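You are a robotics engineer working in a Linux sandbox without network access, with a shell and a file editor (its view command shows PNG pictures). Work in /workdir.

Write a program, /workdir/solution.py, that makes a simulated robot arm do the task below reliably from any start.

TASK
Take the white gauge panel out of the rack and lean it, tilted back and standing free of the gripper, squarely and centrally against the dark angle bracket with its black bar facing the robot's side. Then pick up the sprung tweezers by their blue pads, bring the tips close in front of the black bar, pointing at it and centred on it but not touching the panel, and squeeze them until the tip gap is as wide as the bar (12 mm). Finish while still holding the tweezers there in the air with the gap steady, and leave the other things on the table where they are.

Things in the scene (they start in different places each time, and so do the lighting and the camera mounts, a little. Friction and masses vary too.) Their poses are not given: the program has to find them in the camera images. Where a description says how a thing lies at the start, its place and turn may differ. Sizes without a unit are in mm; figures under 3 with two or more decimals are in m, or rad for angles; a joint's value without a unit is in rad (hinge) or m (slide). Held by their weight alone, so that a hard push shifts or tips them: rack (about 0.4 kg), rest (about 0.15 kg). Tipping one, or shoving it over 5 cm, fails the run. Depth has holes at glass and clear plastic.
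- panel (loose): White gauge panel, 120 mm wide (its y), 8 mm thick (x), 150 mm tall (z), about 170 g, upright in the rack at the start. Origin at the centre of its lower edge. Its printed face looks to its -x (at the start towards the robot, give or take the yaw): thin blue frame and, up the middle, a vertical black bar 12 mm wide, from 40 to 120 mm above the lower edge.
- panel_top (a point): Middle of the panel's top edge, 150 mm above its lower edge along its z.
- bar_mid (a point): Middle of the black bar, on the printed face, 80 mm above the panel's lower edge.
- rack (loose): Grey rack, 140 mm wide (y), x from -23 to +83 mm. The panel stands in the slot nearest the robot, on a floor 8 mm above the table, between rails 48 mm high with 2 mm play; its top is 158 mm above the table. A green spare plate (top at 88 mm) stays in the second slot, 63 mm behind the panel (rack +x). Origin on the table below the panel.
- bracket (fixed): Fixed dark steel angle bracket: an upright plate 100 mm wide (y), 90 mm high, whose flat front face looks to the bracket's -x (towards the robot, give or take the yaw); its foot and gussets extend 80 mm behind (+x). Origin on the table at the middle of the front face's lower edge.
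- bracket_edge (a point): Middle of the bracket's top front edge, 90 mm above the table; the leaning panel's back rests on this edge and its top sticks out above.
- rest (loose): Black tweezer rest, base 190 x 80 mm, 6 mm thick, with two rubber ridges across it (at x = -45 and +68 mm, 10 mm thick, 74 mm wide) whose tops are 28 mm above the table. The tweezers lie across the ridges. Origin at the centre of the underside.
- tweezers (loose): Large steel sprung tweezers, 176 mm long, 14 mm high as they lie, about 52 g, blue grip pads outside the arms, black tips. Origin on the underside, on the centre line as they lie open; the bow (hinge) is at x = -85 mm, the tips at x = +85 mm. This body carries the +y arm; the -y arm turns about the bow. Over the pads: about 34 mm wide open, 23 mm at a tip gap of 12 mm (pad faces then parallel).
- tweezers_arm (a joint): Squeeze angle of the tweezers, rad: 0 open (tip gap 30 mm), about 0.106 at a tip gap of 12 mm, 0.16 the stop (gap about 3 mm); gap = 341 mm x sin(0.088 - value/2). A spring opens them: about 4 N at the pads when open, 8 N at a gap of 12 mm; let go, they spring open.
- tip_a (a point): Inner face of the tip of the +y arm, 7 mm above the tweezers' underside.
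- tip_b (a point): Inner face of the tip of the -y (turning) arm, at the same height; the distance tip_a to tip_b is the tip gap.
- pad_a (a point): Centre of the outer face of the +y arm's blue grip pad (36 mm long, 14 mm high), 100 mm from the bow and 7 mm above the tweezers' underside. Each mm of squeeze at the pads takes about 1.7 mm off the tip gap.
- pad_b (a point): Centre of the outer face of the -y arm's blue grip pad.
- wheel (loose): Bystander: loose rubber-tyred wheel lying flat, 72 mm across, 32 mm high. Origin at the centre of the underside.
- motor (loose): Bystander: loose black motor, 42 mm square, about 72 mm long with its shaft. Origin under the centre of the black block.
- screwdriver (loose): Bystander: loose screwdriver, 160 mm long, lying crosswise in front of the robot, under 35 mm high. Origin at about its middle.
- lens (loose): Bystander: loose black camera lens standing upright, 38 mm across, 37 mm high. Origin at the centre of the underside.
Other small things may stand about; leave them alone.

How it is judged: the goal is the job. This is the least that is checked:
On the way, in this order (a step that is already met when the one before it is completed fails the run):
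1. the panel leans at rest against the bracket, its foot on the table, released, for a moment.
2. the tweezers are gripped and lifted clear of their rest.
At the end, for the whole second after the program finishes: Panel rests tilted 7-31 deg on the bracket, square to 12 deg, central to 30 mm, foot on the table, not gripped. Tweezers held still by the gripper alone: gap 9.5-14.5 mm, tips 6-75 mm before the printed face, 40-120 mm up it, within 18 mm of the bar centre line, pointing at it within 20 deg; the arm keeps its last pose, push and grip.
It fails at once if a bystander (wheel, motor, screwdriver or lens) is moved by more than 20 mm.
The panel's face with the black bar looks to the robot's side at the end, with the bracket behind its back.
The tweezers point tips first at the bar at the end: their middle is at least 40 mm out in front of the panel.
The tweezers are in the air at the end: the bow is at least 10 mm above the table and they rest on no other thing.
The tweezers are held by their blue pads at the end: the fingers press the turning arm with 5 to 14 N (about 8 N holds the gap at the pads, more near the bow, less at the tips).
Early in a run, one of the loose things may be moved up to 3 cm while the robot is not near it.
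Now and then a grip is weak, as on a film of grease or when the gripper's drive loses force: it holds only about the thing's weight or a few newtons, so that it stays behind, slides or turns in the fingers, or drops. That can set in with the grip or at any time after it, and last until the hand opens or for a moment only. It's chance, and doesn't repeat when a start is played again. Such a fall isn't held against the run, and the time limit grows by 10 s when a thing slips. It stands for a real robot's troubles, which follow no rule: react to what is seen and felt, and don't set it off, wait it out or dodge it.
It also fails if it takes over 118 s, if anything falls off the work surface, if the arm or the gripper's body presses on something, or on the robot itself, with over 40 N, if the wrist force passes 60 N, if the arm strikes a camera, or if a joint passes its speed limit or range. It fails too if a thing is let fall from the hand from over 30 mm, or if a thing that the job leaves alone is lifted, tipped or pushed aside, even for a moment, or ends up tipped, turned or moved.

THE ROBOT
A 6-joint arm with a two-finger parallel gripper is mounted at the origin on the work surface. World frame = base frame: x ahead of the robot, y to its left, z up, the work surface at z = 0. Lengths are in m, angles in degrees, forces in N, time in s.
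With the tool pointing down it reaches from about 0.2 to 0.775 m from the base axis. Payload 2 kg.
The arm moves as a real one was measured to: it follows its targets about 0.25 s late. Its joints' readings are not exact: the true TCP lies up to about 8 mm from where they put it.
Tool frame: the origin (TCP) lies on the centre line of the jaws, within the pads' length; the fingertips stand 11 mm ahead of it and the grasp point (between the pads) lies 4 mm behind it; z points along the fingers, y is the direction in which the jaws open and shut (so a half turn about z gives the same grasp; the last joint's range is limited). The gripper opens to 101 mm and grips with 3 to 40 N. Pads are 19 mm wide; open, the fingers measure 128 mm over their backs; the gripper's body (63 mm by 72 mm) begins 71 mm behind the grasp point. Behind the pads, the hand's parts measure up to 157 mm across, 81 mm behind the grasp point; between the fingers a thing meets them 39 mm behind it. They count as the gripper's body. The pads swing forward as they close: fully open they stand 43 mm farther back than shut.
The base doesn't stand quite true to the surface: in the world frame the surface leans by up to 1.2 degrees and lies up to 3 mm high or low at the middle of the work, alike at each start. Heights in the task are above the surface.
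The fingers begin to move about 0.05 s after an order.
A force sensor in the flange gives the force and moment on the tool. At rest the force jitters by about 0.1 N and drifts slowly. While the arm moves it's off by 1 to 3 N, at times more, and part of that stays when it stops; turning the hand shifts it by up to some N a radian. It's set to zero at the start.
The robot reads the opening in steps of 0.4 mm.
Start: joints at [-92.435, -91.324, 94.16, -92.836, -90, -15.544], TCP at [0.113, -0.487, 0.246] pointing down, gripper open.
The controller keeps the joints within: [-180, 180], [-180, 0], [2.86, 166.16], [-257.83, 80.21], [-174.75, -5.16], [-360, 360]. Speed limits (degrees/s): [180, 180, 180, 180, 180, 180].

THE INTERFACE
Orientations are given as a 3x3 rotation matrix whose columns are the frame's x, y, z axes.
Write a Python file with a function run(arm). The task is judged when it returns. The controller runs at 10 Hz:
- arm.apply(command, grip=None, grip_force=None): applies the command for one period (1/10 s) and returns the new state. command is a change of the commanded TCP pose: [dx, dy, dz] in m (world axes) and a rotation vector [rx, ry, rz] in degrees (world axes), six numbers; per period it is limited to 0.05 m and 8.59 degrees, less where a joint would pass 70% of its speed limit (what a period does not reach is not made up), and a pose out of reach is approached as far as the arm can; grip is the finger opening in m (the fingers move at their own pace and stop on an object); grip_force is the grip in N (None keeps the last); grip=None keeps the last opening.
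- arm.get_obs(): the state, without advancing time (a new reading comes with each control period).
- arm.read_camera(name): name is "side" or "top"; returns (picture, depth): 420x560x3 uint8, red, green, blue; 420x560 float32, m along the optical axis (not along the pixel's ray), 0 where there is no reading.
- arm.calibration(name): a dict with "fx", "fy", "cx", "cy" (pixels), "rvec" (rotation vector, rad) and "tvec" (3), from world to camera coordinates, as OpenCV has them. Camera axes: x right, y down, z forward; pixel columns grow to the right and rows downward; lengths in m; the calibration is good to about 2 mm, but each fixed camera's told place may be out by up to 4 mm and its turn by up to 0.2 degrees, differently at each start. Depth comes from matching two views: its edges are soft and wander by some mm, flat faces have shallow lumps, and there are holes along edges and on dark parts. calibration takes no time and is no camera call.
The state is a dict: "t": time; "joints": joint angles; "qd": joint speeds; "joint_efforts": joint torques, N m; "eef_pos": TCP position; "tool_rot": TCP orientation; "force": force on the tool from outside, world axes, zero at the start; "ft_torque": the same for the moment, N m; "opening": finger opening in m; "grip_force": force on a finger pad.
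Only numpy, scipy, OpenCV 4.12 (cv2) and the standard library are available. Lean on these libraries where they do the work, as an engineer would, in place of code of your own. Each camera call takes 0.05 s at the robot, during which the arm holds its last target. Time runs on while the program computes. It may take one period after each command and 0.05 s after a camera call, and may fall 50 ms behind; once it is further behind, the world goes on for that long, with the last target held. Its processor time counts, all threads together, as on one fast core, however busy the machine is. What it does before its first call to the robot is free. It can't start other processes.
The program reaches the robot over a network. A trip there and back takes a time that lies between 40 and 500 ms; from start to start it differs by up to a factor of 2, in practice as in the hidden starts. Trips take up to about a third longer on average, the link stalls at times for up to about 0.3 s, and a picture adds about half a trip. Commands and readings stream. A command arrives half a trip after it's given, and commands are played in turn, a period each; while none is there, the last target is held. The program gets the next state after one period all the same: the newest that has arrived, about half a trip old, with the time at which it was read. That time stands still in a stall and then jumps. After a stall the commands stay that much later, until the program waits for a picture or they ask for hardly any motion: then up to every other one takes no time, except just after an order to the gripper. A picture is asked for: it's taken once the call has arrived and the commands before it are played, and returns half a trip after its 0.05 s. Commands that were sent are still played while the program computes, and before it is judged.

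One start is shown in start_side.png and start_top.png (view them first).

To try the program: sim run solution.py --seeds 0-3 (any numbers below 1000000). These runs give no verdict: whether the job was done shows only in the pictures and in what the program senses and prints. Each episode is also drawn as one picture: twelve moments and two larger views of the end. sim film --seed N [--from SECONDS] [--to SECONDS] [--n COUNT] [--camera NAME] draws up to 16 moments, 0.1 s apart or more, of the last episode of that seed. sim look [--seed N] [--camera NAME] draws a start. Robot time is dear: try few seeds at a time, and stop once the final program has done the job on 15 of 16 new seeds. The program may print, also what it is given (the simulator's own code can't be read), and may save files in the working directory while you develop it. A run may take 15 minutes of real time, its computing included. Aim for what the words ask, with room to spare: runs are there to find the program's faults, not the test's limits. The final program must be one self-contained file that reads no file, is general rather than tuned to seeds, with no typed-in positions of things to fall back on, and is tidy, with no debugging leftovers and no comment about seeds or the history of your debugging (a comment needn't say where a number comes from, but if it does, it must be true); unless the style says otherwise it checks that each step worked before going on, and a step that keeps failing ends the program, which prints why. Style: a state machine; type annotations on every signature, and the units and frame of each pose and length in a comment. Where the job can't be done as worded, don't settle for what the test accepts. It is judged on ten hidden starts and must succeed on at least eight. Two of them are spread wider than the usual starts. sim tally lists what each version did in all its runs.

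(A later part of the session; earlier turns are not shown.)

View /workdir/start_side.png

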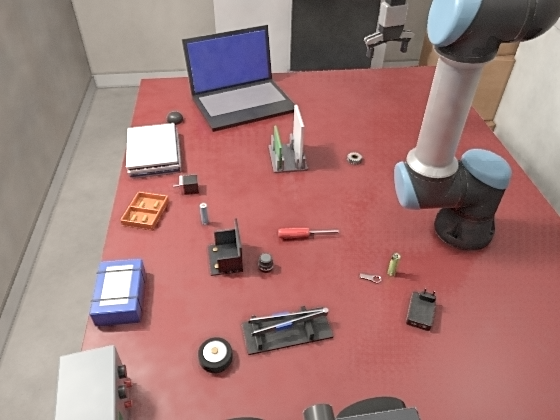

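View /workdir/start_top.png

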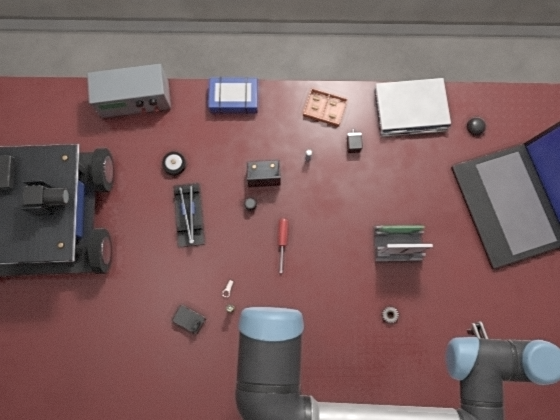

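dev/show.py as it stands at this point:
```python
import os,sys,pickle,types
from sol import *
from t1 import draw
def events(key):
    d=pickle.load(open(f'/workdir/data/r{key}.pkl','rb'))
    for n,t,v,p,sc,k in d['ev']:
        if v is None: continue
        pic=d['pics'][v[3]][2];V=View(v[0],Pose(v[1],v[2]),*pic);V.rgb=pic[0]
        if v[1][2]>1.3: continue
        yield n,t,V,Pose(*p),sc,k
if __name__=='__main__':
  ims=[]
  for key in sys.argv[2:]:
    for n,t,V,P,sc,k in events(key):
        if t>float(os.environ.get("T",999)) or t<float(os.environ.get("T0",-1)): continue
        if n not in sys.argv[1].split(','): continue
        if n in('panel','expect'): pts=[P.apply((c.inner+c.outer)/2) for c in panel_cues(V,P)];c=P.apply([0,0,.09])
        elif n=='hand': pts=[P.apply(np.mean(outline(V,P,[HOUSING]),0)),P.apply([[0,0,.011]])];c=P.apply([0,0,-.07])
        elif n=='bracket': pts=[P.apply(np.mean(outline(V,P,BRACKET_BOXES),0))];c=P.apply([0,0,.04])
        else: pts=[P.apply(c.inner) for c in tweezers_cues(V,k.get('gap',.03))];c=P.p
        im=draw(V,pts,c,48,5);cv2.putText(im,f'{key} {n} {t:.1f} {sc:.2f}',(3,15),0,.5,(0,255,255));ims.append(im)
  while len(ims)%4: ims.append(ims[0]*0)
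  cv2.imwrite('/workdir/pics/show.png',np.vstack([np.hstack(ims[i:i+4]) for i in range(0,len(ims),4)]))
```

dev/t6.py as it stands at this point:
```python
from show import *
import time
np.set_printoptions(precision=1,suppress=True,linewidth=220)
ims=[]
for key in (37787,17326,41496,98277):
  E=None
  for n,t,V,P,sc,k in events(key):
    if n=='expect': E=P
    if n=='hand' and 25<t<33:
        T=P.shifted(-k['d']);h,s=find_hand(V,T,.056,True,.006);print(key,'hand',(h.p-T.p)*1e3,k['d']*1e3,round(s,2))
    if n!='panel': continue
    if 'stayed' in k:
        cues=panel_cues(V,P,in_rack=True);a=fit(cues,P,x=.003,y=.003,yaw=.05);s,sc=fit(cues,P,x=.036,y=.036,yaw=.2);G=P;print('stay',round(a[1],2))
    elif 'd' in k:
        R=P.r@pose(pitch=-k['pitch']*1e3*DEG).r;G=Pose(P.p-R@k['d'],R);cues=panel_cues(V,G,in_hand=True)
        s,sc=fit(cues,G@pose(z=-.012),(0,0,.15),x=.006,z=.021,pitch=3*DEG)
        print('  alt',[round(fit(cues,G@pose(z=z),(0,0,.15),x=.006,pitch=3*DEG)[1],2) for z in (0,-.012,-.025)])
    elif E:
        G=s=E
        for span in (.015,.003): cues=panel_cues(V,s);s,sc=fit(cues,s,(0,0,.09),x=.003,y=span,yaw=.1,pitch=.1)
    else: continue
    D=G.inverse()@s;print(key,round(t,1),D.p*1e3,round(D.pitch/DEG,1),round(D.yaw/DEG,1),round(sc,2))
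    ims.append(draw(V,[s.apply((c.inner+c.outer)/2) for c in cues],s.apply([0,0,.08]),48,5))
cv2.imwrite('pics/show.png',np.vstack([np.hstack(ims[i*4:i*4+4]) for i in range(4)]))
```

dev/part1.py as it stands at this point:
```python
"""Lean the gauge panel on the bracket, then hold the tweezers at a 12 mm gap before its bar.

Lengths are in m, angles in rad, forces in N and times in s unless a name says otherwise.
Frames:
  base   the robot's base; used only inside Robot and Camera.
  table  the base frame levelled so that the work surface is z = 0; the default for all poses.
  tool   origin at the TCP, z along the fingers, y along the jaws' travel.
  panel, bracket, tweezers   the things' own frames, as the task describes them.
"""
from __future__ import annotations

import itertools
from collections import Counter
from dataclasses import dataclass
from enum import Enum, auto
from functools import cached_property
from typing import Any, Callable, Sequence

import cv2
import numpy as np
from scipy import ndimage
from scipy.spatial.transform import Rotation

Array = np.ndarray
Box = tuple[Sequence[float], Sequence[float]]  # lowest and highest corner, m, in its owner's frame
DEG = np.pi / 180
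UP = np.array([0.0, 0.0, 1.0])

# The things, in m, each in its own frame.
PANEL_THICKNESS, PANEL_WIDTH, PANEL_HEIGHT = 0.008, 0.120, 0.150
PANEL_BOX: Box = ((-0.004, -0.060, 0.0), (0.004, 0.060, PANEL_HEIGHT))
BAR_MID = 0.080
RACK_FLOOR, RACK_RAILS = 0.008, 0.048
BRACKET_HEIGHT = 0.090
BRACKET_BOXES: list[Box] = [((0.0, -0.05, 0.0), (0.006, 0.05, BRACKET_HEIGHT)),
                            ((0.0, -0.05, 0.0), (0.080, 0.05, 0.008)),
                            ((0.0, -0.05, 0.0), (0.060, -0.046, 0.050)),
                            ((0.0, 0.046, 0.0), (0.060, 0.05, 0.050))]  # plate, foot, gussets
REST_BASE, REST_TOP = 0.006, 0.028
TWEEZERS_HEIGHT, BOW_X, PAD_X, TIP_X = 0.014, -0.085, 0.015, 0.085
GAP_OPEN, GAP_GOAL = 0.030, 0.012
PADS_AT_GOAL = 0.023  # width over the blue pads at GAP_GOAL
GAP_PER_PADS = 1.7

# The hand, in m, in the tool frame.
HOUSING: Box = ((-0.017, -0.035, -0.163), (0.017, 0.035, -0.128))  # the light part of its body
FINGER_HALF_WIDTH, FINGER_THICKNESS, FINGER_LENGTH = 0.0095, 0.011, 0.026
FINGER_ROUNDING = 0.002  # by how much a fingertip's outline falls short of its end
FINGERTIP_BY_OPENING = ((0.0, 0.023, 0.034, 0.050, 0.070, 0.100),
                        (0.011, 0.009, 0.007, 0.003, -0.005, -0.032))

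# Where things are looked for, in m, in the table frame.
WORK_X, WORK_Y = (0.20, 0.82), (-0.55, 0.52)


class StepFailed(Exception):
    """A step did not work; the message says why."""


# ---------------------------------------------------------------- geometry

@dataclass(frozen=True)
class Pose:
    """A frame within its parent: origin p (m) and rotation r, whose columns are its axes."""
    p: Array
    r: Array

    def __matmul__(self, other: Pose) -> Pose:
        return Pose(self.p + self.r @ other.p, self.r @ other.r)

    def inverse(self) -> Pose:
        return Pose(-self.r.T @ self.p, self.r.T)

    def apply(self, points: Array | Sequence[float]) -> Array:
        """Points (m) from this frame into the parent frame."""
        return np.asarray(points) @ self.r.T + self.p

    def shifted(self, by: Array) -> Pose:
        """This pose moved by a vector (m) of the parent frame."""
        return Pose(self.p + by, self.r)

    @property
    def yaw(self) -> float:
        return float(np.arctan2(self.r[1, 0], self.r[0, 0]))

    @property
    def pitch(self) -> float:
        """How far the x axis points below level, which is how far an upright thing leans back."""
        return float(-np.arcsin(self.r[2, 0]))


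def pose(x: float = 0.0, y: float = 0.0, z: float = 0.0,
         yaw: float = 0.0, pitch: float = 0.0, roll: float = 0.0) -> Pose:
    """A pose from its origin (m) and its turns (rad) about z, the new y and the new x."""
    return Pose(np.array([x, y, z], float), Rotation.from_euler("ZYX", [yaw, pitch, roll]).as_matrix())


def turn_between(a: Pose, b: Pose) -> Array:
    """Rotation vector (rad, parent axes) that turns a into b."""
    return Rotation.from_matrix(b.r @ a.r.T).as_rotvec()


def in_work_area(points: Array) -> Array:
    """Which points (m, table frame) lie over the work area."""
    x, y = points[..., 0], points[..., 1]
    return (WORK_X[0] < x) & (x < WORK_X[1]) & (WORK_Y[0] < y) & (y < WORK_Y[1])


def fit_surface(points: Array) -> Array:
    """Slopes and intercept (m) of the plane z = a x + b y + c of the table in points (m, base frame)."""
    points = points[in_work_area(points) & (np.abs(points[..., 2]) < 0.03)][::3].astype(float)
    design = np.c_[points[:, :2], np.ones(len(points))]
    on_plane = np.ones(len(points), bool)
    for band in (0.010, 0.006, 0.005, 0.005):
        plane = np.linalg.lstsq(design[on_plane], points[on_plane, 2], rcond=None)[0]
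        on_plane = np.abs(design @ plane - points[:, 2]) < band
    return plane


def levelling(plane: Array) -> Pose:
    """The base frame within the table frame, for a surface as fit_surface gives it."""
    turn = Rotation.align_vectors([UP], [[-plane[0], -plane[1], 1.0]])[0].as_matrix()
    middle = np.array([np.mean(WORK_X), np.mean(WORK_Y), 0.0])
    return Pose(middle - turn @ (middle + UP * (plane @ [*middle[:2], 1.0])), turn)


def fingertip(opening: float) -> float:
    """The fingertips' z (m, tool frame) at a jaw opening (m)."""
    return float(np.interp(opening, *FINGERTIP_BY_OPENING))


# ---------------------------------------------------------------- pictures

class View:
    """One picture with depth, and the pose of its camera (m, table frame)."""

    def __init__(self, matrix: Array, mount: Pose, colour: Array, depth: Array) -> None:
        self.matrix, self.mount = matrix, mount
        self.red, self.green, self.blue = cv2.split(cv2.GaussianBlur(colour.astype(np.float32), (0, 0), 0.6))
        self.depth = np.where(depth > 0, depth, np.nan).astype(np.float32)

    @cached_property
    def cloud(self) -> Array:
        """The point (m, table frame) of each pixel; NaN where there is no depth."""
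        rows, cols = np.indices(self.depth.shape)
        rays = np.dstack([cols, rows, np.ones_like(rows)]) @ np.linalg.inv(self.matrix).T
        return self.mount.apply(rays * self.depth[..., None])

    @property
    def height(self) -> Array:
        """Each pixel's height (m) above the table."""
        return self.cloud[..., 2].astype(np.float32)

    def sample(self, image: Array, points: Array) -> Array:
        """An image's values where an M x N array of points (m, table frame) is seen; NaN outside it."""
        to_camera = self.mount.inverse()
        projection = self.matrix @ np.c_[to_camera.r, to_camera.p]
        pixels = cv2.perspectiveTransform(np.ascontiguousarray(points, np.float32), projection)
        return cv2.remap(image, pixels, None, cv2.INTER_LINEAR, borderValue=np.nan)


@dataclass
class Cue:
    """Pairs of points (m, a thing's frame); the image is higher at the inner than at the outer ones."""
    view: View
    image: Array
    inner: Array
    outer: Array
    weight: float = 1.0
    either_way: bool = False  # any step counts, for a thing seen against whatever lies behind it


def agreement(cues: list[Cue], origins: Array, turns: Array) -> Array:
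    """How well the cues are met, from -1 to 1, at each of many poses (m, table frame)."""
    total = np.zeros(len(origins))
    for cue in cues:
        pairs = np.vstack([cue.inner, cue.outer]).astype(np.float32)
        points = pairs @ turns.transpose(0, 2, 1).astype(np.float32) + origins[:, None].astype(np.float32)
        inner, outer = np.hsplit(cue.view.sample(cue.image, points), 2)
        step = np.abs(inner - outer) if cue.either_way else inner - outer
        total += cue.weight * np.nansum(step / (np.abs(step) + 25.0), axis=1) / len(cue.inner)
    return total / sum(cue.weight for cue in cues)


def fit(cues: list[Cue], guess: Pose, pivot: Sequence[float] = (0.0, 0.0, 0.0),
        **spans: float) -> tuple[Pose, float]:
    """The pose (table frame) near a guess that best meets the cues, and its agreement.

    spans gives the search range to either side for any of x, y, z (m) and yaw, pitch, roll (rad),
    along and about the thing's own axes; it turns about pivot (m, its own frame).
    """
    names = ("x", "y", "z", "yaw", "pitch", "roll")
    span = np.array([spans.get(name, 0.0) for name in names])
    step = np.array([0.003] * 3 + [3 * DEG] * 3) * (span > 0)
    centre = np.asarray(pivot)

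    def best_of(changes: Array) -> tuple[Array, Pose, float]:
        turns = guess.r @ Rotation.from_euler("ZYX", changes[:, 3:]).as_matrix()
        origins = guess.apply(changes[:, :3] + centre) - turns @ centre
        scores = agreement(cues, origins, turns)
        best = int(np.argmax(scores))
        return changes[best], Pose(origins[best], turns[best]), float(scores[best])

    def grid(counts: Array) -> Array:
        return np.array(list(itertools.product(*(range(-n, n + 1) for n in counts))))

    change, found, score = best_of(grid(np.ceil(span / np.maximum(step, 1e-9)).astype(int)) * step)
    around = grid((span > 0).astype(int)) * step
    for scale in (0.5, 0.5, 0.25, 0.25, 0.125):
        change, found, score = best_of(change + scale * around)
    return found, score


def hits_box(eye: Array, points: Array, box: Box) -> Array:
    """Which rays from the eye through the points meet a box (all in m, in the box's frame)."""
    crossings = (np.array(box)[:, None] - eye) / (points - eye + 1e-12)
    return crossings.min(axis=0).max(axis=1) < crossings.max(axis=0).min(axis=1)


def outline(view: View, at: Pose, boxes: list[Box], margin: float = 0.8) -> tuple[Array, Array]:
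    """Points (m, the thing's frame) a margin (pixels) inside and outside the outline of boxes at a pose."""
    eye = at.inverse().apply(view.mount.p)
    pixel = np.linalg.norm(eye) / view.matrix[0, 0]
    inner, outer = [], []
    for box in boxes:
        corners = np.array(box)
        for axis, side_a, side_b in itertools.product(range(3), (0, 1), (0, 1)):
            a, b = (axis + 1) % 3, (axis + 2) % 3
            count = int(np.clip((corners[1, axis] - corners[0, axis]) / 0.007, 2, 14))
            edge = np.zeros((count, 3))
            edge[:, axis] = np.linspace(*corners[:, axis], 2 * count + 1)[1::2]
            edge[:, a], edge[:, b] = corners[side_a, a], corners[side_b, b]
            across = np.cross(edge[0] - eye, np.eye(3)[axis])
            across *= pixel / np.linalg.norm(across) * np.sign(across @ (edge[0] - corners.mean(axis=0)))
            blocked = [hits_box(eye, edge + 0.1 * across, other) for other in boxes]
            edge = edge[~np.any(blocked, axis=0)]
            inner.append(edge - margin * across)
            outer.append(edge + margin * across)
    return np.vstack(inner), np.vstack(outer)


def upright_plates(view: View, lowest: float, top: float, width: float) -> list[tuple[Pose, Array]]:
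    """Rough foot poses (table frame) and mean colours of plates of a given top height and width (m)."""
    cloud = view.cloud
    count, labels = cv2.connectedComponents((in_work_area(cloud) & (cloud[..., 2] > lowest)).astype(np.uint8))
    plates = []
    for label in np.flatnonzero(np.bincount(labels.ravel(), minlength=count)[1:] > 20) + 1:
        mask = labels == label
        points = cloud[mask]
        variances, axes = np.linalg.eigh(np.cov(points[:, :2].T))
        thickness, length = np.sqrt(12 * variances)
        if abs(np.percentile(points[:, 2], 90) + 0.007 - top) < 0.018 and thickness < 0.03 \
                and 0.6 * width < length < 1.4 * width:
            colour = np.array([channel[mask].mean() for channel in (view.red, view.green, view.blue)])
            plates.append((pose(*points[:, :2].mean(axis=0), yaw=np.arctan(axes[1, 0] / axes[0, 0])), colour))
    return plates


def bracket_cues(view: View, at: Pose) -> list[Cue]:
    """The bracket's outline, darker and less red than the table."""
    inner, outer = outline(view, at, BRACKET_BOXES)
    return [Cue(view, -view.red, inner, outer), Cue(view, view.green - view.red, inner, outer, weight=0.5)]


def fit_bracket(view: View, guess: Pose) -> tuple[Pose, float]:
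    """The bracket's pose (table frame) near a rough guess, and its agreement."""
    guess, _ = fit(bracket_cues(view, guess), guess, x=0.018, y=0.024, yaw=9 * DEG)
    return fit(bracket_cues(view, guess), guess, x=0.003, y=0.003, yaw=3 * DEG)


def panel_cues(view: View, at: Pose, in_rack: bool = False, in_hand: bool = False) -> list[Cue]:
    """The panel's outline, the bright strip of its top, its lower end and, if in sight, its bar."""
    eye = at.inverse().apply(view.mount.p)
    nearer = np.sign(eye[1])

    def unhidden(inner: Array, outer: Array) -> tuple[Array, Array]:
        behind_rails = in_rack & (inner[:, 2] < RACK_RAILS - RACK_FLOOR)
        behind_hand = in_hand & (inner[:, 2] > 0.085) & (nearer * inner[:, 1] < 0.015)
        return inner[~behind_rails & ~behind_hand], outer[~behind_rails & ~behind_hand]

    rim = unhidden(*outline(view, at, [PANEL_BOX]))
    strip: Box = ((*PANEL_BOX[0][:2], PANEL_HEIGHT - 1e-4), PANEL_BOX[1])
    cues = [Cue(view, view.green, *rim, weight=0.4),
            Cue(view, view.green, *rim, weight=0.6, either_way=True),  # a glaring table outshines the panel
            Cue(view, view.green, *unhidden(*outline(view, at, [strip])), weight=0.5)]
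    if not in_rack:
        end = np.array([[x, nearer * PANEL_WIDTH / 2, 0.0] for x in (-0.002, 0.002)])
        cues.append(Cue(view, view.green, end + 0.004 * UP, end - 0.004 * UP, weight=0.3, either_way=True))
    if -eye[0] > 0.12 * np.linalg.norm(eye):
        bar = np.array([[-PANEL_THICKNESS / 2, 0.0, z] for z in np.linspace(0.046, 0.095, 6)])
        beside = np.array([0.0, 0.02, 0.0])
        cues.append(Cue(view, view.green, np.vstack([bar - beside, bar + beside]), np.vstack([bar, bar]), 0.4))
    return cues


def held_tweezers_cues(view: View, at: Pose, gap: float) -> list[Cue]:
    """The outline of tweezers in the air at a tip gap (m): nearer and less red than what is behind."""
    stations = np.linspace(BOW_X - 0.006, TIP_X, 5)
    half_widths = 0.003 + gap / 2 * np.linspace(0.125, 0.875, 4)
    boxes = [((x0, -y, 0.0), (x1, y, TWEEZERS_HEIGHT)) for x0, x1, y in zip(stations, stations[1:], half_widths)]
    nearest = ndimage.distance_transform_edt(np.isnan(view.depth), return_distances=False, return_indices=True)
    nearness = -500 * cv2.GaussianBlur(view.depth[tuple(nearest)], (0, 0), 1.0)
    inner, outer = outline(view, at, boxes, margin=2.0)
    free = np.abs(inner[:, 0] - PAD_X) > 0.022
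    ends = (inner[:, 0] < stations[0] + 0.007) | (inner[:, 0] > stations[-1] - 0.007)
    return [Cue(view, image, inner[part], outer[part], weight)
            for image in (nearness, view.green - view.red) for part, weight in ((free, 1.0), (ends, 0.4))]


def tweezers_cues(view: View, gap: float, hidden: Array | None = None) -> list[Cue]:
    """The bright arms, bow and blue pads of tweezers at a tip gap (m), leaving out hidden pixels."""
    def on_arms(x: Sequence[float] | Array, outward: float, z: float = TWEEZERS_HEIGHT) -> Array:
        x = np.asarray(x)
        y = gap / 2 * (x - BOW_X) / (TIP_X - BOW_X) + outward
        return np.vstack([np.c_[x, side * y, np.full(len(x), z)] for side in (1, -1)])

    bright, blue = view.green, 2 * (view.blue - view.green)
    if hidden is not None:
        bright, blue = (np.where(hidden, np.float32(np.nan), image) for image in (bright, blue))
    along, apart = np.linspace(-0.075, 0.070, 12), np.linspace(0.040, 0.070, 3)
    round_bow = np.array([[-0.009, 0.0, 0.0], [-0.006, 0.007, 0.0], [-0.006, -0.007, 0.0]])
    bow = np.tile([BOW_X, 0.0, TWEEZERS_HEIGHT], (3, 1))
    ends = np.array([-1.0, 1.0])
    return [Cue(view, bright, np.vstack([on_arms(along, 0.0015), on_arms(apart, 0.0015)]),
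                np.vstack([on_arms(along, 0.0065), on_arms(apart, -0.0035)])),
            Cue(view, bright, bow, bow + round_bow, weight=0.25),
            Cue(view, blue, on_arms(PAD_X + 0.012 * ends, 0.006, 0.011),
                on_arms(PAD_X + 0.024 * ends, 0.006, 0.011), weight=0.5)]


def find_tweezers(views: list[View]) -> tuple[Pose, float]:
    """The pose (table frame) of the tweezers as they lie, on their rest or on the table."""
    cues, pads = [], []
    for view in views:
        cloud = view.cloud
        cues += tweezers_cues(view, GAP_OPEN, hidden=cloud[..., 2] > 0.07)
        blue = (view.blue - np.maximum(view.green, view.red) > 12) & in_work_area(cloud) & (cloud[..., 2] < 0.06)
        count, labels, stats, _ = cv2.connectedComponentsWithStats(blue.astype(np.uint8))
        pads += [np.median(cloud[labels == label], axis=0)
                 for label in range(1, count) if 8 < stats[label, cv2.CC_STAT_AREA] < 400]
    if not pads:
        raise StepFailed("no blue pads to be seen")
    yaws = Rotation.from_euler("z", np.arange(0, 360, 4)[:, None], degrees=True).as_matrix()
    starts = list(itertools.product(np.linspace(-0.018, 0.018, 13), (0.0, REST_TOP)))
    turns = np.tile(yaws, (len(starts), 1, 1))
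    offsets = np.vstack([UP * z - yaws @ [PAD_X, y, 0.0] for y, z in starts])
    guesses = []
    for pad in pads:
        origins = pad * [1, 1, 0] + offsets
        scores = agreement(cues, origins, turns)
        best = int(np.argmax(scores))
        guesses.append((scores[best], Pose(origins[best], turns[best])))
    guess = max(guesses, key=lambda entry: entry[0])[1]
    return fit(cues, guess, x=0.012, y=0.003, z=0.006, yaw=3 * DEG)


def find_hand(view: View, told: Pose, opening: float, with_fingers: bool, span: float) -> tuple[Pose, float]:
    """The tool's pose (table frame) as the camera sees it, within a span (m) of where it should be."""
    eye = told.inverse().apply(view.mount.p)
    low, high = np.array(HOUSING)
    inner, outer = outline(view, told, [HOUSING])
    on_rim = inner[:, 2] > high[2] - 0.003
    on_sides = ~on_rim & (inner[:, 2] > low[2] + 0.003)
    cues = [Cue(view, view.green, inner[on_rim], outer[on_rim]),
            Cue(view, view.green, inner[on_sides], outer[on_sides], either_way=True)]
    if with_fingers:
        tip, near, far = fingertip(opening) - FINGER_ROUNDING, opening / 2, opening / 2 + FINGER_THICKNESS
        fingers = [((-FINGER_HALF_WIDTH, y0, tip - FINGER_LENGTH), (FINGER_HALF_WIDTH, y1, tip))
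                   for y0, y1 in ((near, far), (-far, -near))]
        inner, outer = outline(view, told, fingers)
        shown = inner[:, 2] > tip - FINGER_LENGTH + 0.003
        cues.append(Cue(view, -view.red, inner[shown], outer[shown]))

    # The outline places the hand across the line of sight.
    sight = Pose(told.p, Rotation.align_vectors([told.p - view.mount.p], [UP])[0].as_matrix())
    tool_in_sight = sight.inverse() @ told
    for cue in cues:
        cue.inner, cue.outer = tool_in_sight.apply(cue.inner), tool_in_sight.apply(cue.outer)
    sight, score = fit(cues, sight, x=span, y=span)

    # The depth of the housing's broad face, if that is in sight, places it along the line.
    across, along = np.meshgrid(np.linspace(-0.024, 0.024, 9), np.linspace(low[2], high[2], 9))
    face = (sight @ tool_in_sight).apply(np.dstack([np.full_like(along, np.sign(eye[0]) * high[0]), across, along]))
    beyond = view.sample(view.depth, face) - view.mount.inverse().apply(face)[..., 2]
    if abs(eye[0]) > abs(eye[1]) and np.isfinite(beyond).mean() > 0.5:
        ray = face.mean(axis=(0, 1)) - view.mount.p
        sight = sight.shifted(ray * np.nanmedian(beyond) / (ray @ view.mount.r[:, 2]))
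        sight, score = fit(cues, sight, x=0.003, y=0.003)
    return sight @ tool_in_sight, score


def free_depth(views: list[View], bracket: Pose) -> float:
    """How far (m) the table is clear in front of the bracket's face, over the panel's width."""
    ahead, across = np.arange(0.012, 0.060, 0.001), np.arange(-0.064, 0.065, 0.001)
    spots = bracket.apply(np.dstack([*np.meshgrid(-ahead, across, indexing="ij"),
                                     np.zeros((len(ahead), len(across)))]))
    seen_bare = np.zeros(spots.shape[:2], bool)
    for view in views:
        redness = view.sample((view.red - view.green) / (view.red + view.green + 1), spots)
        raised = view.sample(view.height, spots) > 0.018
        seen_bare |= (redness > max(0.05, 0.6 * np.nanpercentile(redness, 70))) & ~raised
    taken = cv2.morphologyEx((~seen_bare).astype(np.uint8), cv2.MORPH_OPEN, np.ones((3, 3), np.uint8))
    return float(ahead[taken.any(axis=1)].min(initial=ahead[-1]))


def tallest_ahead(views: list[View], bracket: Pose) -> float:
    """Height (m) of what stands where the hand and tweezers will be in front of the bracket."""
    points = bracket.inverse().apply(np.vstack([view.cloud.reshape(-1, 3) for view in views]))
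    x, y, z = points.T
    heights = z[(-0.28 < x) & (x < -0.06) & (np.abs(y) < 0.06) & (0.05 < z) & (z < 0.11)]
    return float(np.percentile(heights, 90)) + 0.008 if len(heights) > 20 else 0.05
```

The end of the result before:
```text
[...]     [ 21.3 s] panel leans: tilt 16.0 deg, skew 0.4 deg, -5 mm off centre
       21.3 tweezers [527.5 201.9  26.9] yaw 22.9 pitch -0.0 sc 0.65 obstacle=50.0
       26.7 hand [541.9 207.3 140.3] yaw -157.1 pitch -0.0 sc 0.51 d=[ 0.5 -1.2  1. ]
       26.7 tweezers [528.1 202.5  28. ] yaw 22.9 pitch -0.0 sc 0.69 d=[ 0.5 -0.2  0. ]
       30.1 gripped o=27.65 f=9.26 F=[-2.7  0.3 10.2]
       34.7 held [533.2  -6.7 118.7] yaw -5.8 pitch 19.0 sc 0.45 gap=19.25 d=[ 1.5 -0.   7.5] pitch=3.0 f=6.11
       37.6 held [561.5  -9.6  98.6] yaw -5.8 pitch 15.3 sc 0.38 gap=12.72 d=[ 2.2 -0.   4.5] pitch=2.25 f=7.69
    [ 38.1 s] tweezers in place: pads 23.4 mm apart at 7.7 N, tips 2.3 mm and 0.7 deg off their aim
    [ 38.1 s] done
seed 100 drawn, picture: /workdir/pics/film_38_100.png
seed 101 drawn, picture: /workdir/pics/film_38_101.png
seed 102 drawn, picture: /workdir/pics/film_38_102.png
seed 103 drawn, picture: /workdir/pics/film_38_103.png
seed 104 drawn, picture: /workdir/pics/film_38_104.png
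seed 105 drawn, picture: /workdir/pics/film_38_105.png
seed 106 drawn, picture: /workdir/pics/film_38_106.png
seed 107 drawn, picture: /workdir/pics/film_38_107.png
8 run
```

```bash
cd /workdir; T0=12 python3 dev/show.py panel,held,hand 73141; cp pics/show.png pics/a.png; python3 dev/show.py held 58870 87778; python3 -c "
import cv2,numpy as np;cv2.imwrite('pics/show.png',np.vstack([cv2.imread('pics/a.png'),cv2.imread('pics/show.png')]))"; sim tally
```

View /workdir/pics/show.png

View /workdir/pics/film_38_101.png

```text
version 1, dev/grab.py: 2 runs, on seeds 0-1; peak wrist force 0 N, highest fall 0 mm, largest shift of a thing to be left alone 0 mm
version 2, dev/grab.py: 16 runs, on seeds 2-12,22-23,25,29,36; peak wrist force 0 N, highest fall 0 mm, largest shift of a thing to be left alone 0 mm
version 3, dev/ex1.py: 1 runs, on seeds 1; peak wrist force 0 N, highest fall 0 mm, largest shift of a thing to be left alone 0 mm
version 4, dev/ex2.py: 2 runs, on seeds 0,10; peak wrist force 60 N, highest fall 0 mm, largest shift of a thing to be left alone 0 mm
version 5, dev/ex2.py: 2 runs, on seeds 0,10; peak wrist force 21 N, highest fall 0 mm, largest shift of a thing to be left alone 0 mm
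version 6, dev/wrap.py: 6 runs, on seeds 0-1,10,12,22; peak wrist force 39 N, highest fall 18 mm, largest shift of a thing to be left alone 1 mm
version 7, dev/wrap.py: 9 runs, on seeds 22,100-107; peak wrist force 20 N, highest fall 0 mm, largest shift of a thing to be left alone 0 mm
The program as it stands hasn't run.
```

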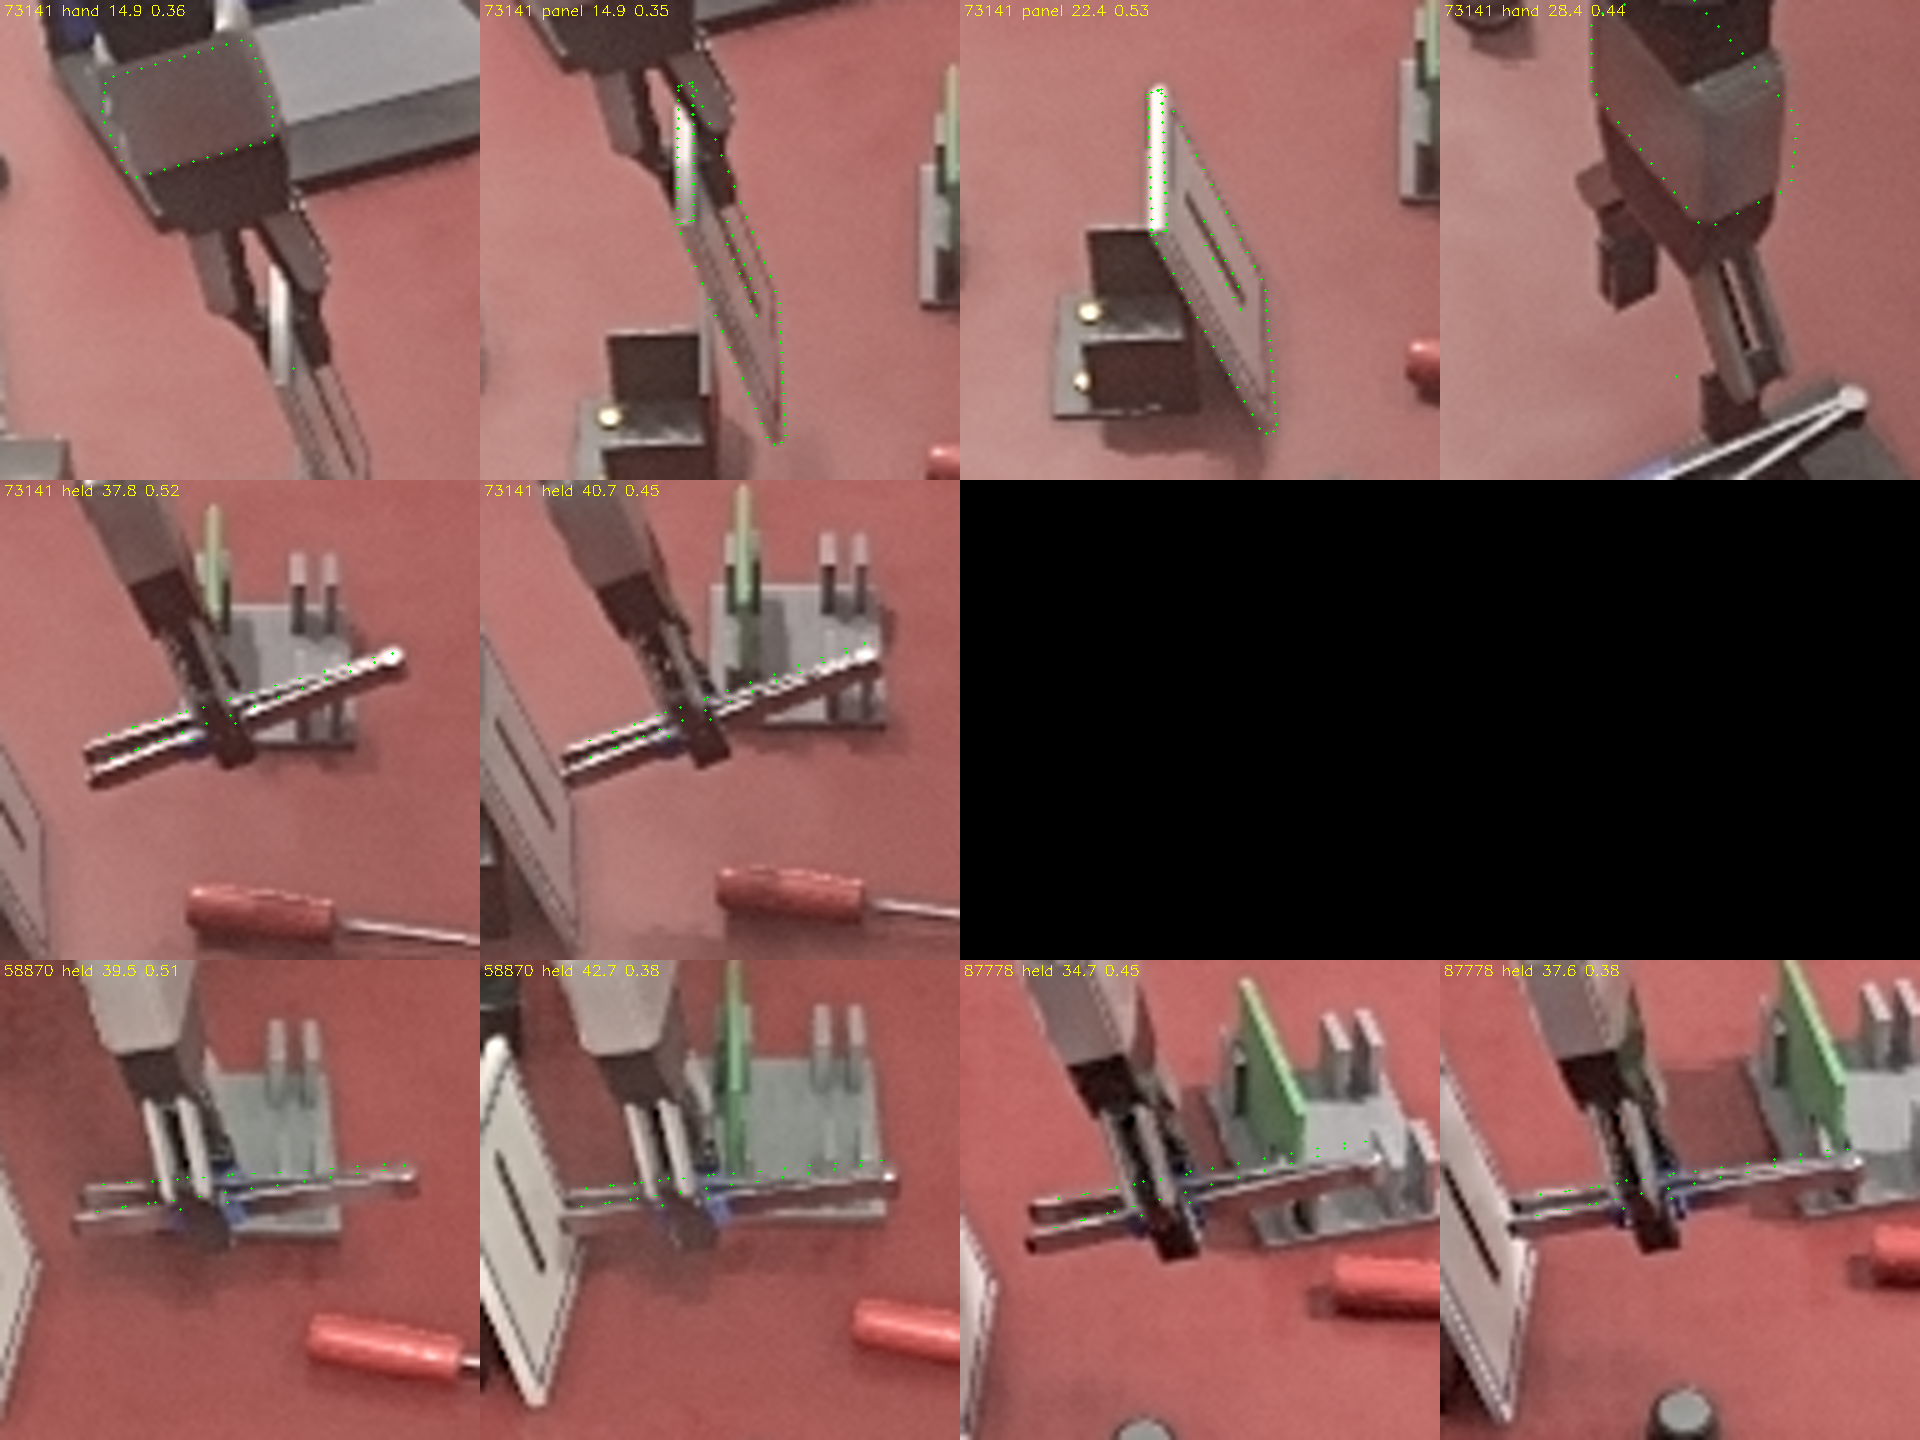

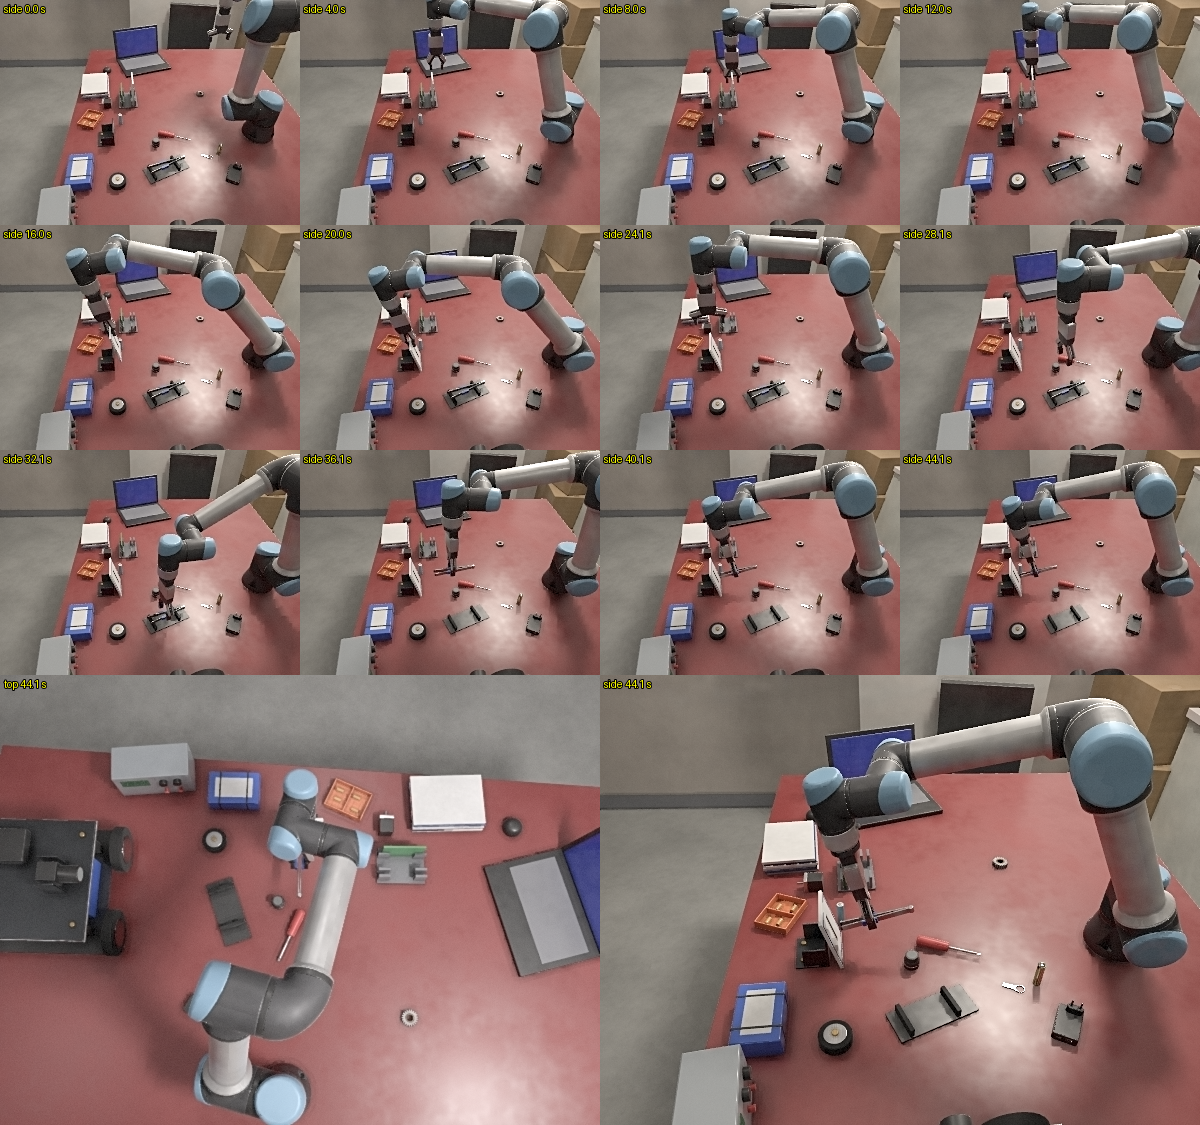

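```bash
cd /workdir; python3 - <<'E'
def rep(a,b):
    global s
    assert a in s,a
    s=s.replace(a,b)
def cut(a,b,new):
    global s
    i=s.index(a);j=s.index(b,i);s=s[:i]+new+s[j:]
s=open('dev/part1.py').read()
cut("    nearest = ndimage","def tweezers_cues",'''    reach = view.mount.inverse().apply(at.p)[2]
    nearness = np.nan_to_num(np.clip(1 - (view.depth - reach - 0.02) / 0.04, 0, 1), nan=0.3)
    nearness = 80 * cv2.GaussianBlur(nearness.astype(np.float32), (0, 0), 1.0)
    cues = []
    for image, margin, weight, either_way in ((nearness, 2.0, 1.0, False), (view.green - view.red, 2.0, 0.4, False),
                                              (view.red, 0.8, 0.6, True)):
        inner, outer = outline(view, at, boxes, margin)
        free = np.abs(inner[:, 0] - PAD_X) > 0.022
        ends = (inner[:, 0] < stations[0] + 0.007) | (inner[:, 0] > stations[-1] - 0.007)
        cues += [Cue(view, image, inner[part], outer[part], weight * share, either_way)
                 for part, share in ((free, 1.0), (ends, 0.4))]
    return cues


''')
rep("from scipy import ndimage\n","")
rep("""            Cue(view, view.green, *unhidden(*outline(view, at, [strip])), weight=0.5)]""","""            Cue(view, view.green - view.red, *unhidden(*outline(view, at, [PANEL_BOX], 1.5)), weight=0.4),
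            Cue(view, view.green, *unhidden(*outline(view, at, [strip])), weight=0.5)]""")
rep('''    """A step did not work; the message says why."""
''','''    """A step did not work; resume names the state to go on with, if not that step's usual one."""

    def __init__(self, reason: str, resume: State | None = None) -> None:
        super().__init__(reason)
        self.resume = resume
''')
open('dev/part1.py','w').write(s)
E
cat dev/part1.py dev/part2.py > dev/sol.py
cat > dev/t6.py <<'E'
from show import *
import glob
np.set_printoptions(precision=1,suppress=True,linewidth=220)
for f in sorted(glob.glob('data/r*.pkl')):
  key=f[6:-4];E=None;out=[key]
  for n,t,V,P,sc,k in events(key):
    if n=='expect': E=P
    if n=='held':
        G=P@pose(.015,0,.007)@pose(pitch=-k['pitch']*1e3*DEG)@pose(-.015,0,-.007)@pose(*-k['d'])
        f=lambda G:fit(held_tweezers_cues(V,G,k['gap']),G,(.015,0,.007),x=.015,z=.009,pitch=30*DEG)
        s,sc=f(G);D=G.inverse()@s;out.append(f"H{(D.apply([.015,0,.007])-[.015,0,.007])[::2]*1e3} {D.pitch/DEG:.1f} {sc:.2f}/{f(G@pose(x=-.03,z=-.045))[1]:.2f}")
    if n!='panel' : continue
    if 'd' in k and 'pitch' in k:
        R=P.r@pose(pitch=-k['pitch']*1e3*DEG).r;G=Pose(P.p-R@k['d'],R);cues=panel_cues(V,G,in_hand=True)
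        s,sc=fit(cues,G,(0,0,.15),x=.006,z=.003,pitch=DEG)
        G2=G@pose(z=.024);c2=panel_cues(V,G2,in_hand=True);pl=.003 if t<13 else .006
        r=fit(c2,G2@pose(z=-.021),(0,0,.15),x=pl,z=.015,pitch=DEG)[1]/fit(c2,G2,(0,0,.15),x=pl,z=.003,pitch=DEG)[1]
        out.append(f"P{(G.inverse()@s).p[::2]*1e3} {sc:.2f} r{r:.2f}")
    elif E:
        s=E
        for span in (.015,.003): s,sc=fit(panel_cues(V,s),s,(0,0,.09),x=.003,y=span,yaw=.1,pitch=.1)
        out.append(f"L{(E.inverse()@s).p[:2]*1e3} {s.pitch/DEG:.1f} {sc:.2f}/{fit(panel_cues(V,s),s@pose(x=-.07),(0,0,.09),x=.003,y=.015,yaw=.1,pitch=.1)[1]:.2f}")
  print(' | '.join(out))
E
python3 dev/t6.py
```

```text
10601 | P[-0.9  1.1] 0.64 r1.14 | P[-0.1  0.4] 0.62 r1.30 | L[-1.2 -1.5] 14.9 0.60/0.15 | H[ 2.3 -3. ] 0.4 0.54/0.18 | H[ 1.5 -2.3] 0.4 0.56/0.18
17326 | P[-2.4  4.2] 0.58 r1.08 | P[-5.1  1.9] 0.59 r1.83 | L[ 2.7 -6.3] 9.3 0.61/0.15 | H[-8.3 -1.9] 0.7 0.54/0.21
28876 | L[-2.6 11.3] 16.0 0.68/0.18 | H[0. 0.] -1.1 0.58/0.21 | H[-1.5 -1.9] -0.0 0.57/0.31 | H[ 0.4 -2.3] 0.7 0.57/0.32
37787 | P[-0.8 -0.8] 0.54 r1.27 | P[-3.6  1.5] 0.69 r1.77 | L[ 0.8 -3.8] 15.2 0.70/0.15 | H[ 2.2 -1.9] -0.0 0.57/0.26 | H[ 2.6 -3. ] -0.0 0.56/0.23 | H[ 1.9 -3.4] 0.7 0.56/0.23
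41496 | P[3.6 1.9] 0.38 r1.01 | P[-7.1  7.9] 0.40 r1.94 | L[-5.2 -9. ] 17.9 0.50/0.25 | H[ 1.1 -4.9] 2.2 0.51/0.22 | H[ 1.9 -6.4] 1.9 0.55/0.21
43479 | P[-0.3  2.7] 0.53 r1.85 | P[-3.8  1.1] 0.64 r1.30 | L[ 0.3 -3. ] 14.9 0.68/0.08 | H[ 4.9 -1.5] -0.4 0.58/0.19 | H[ 3.7 -4.9] 1.5 0.58/0.20
47304 | P[-1.9  0.4] 0.44 r1.37 | P[-2.   0.8] 0.40 r1.17 | L[-1.4  4.5] 14.5 0.52/0.17 | H[5.3 0. ] 0.8 0.60/0.18 | H[ 4.9 -1.1] 0.7 0.60/0.22
58870 | P[-1.4  0.4] 0.60 r1.15 | P[-4.1  2.3] 0.68 r1.77 | L[ 1.4 -4.5] 14.9 0.68/0.03 | H[1.5 3. ] -0.8 0.49/0.18 | H[1.5 2.6] -0.8 0.49/0.19
59511 | P[1.2 0. ] 0.45 r1.00 | P[0.4 2.6] 0.55 r1.38 | L[-0.5  4.1] 14.9 0.62/0.07 | H[ 4.5 -0.8] 0.8 0.58/0.14 | H[ 4.1 -1.1] 0.7 0.58/0.14
73141 | P[8.1 3.3] 0.46 r1.08 | P[-5.9 -0.7] 0.34 r1.12 | L[-7.   8.5] 19.0 0.50/0.11 | H[ 2.6 -3.4] 0.4 0.56/0.22 | H[ 2.6 -3.4] 0.7 0.54/0.18
75992 | P[-0.7 -1.9] 0.54 r1.88 | P[-1.5 -3.4] 0.63 r1.37 | L[-2.   1.1] 15.6 0.66/0.16 | H[ 0.  -0.7] 1.1 0.55/0.20 | H[ 0.4 -0.8] 0.7 0.58/0.19
87778 | P[-0.1  2.3] 0.50 r2.08 | P[-0.9  2.3] 0.56 r1.49 | L[-0.4 -4.5] 16.0 0.65/0.09 | H[1.9 3. ] 1.1 0.50/0.18 | H[3.8 2.3] 1.1 0.52/0.20
98277 | P[-1.1  1.1] 0.43 r1.00 | P[-2.9 -1.5] 0.59 r1.38 | L[-0.3 -1.5] 14.5 0.64/0.02 | H[2.6 0.4] 1.1 0.55/0.20 | H[ 1.1 -1.9] 0.7 0.55/0.17
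```

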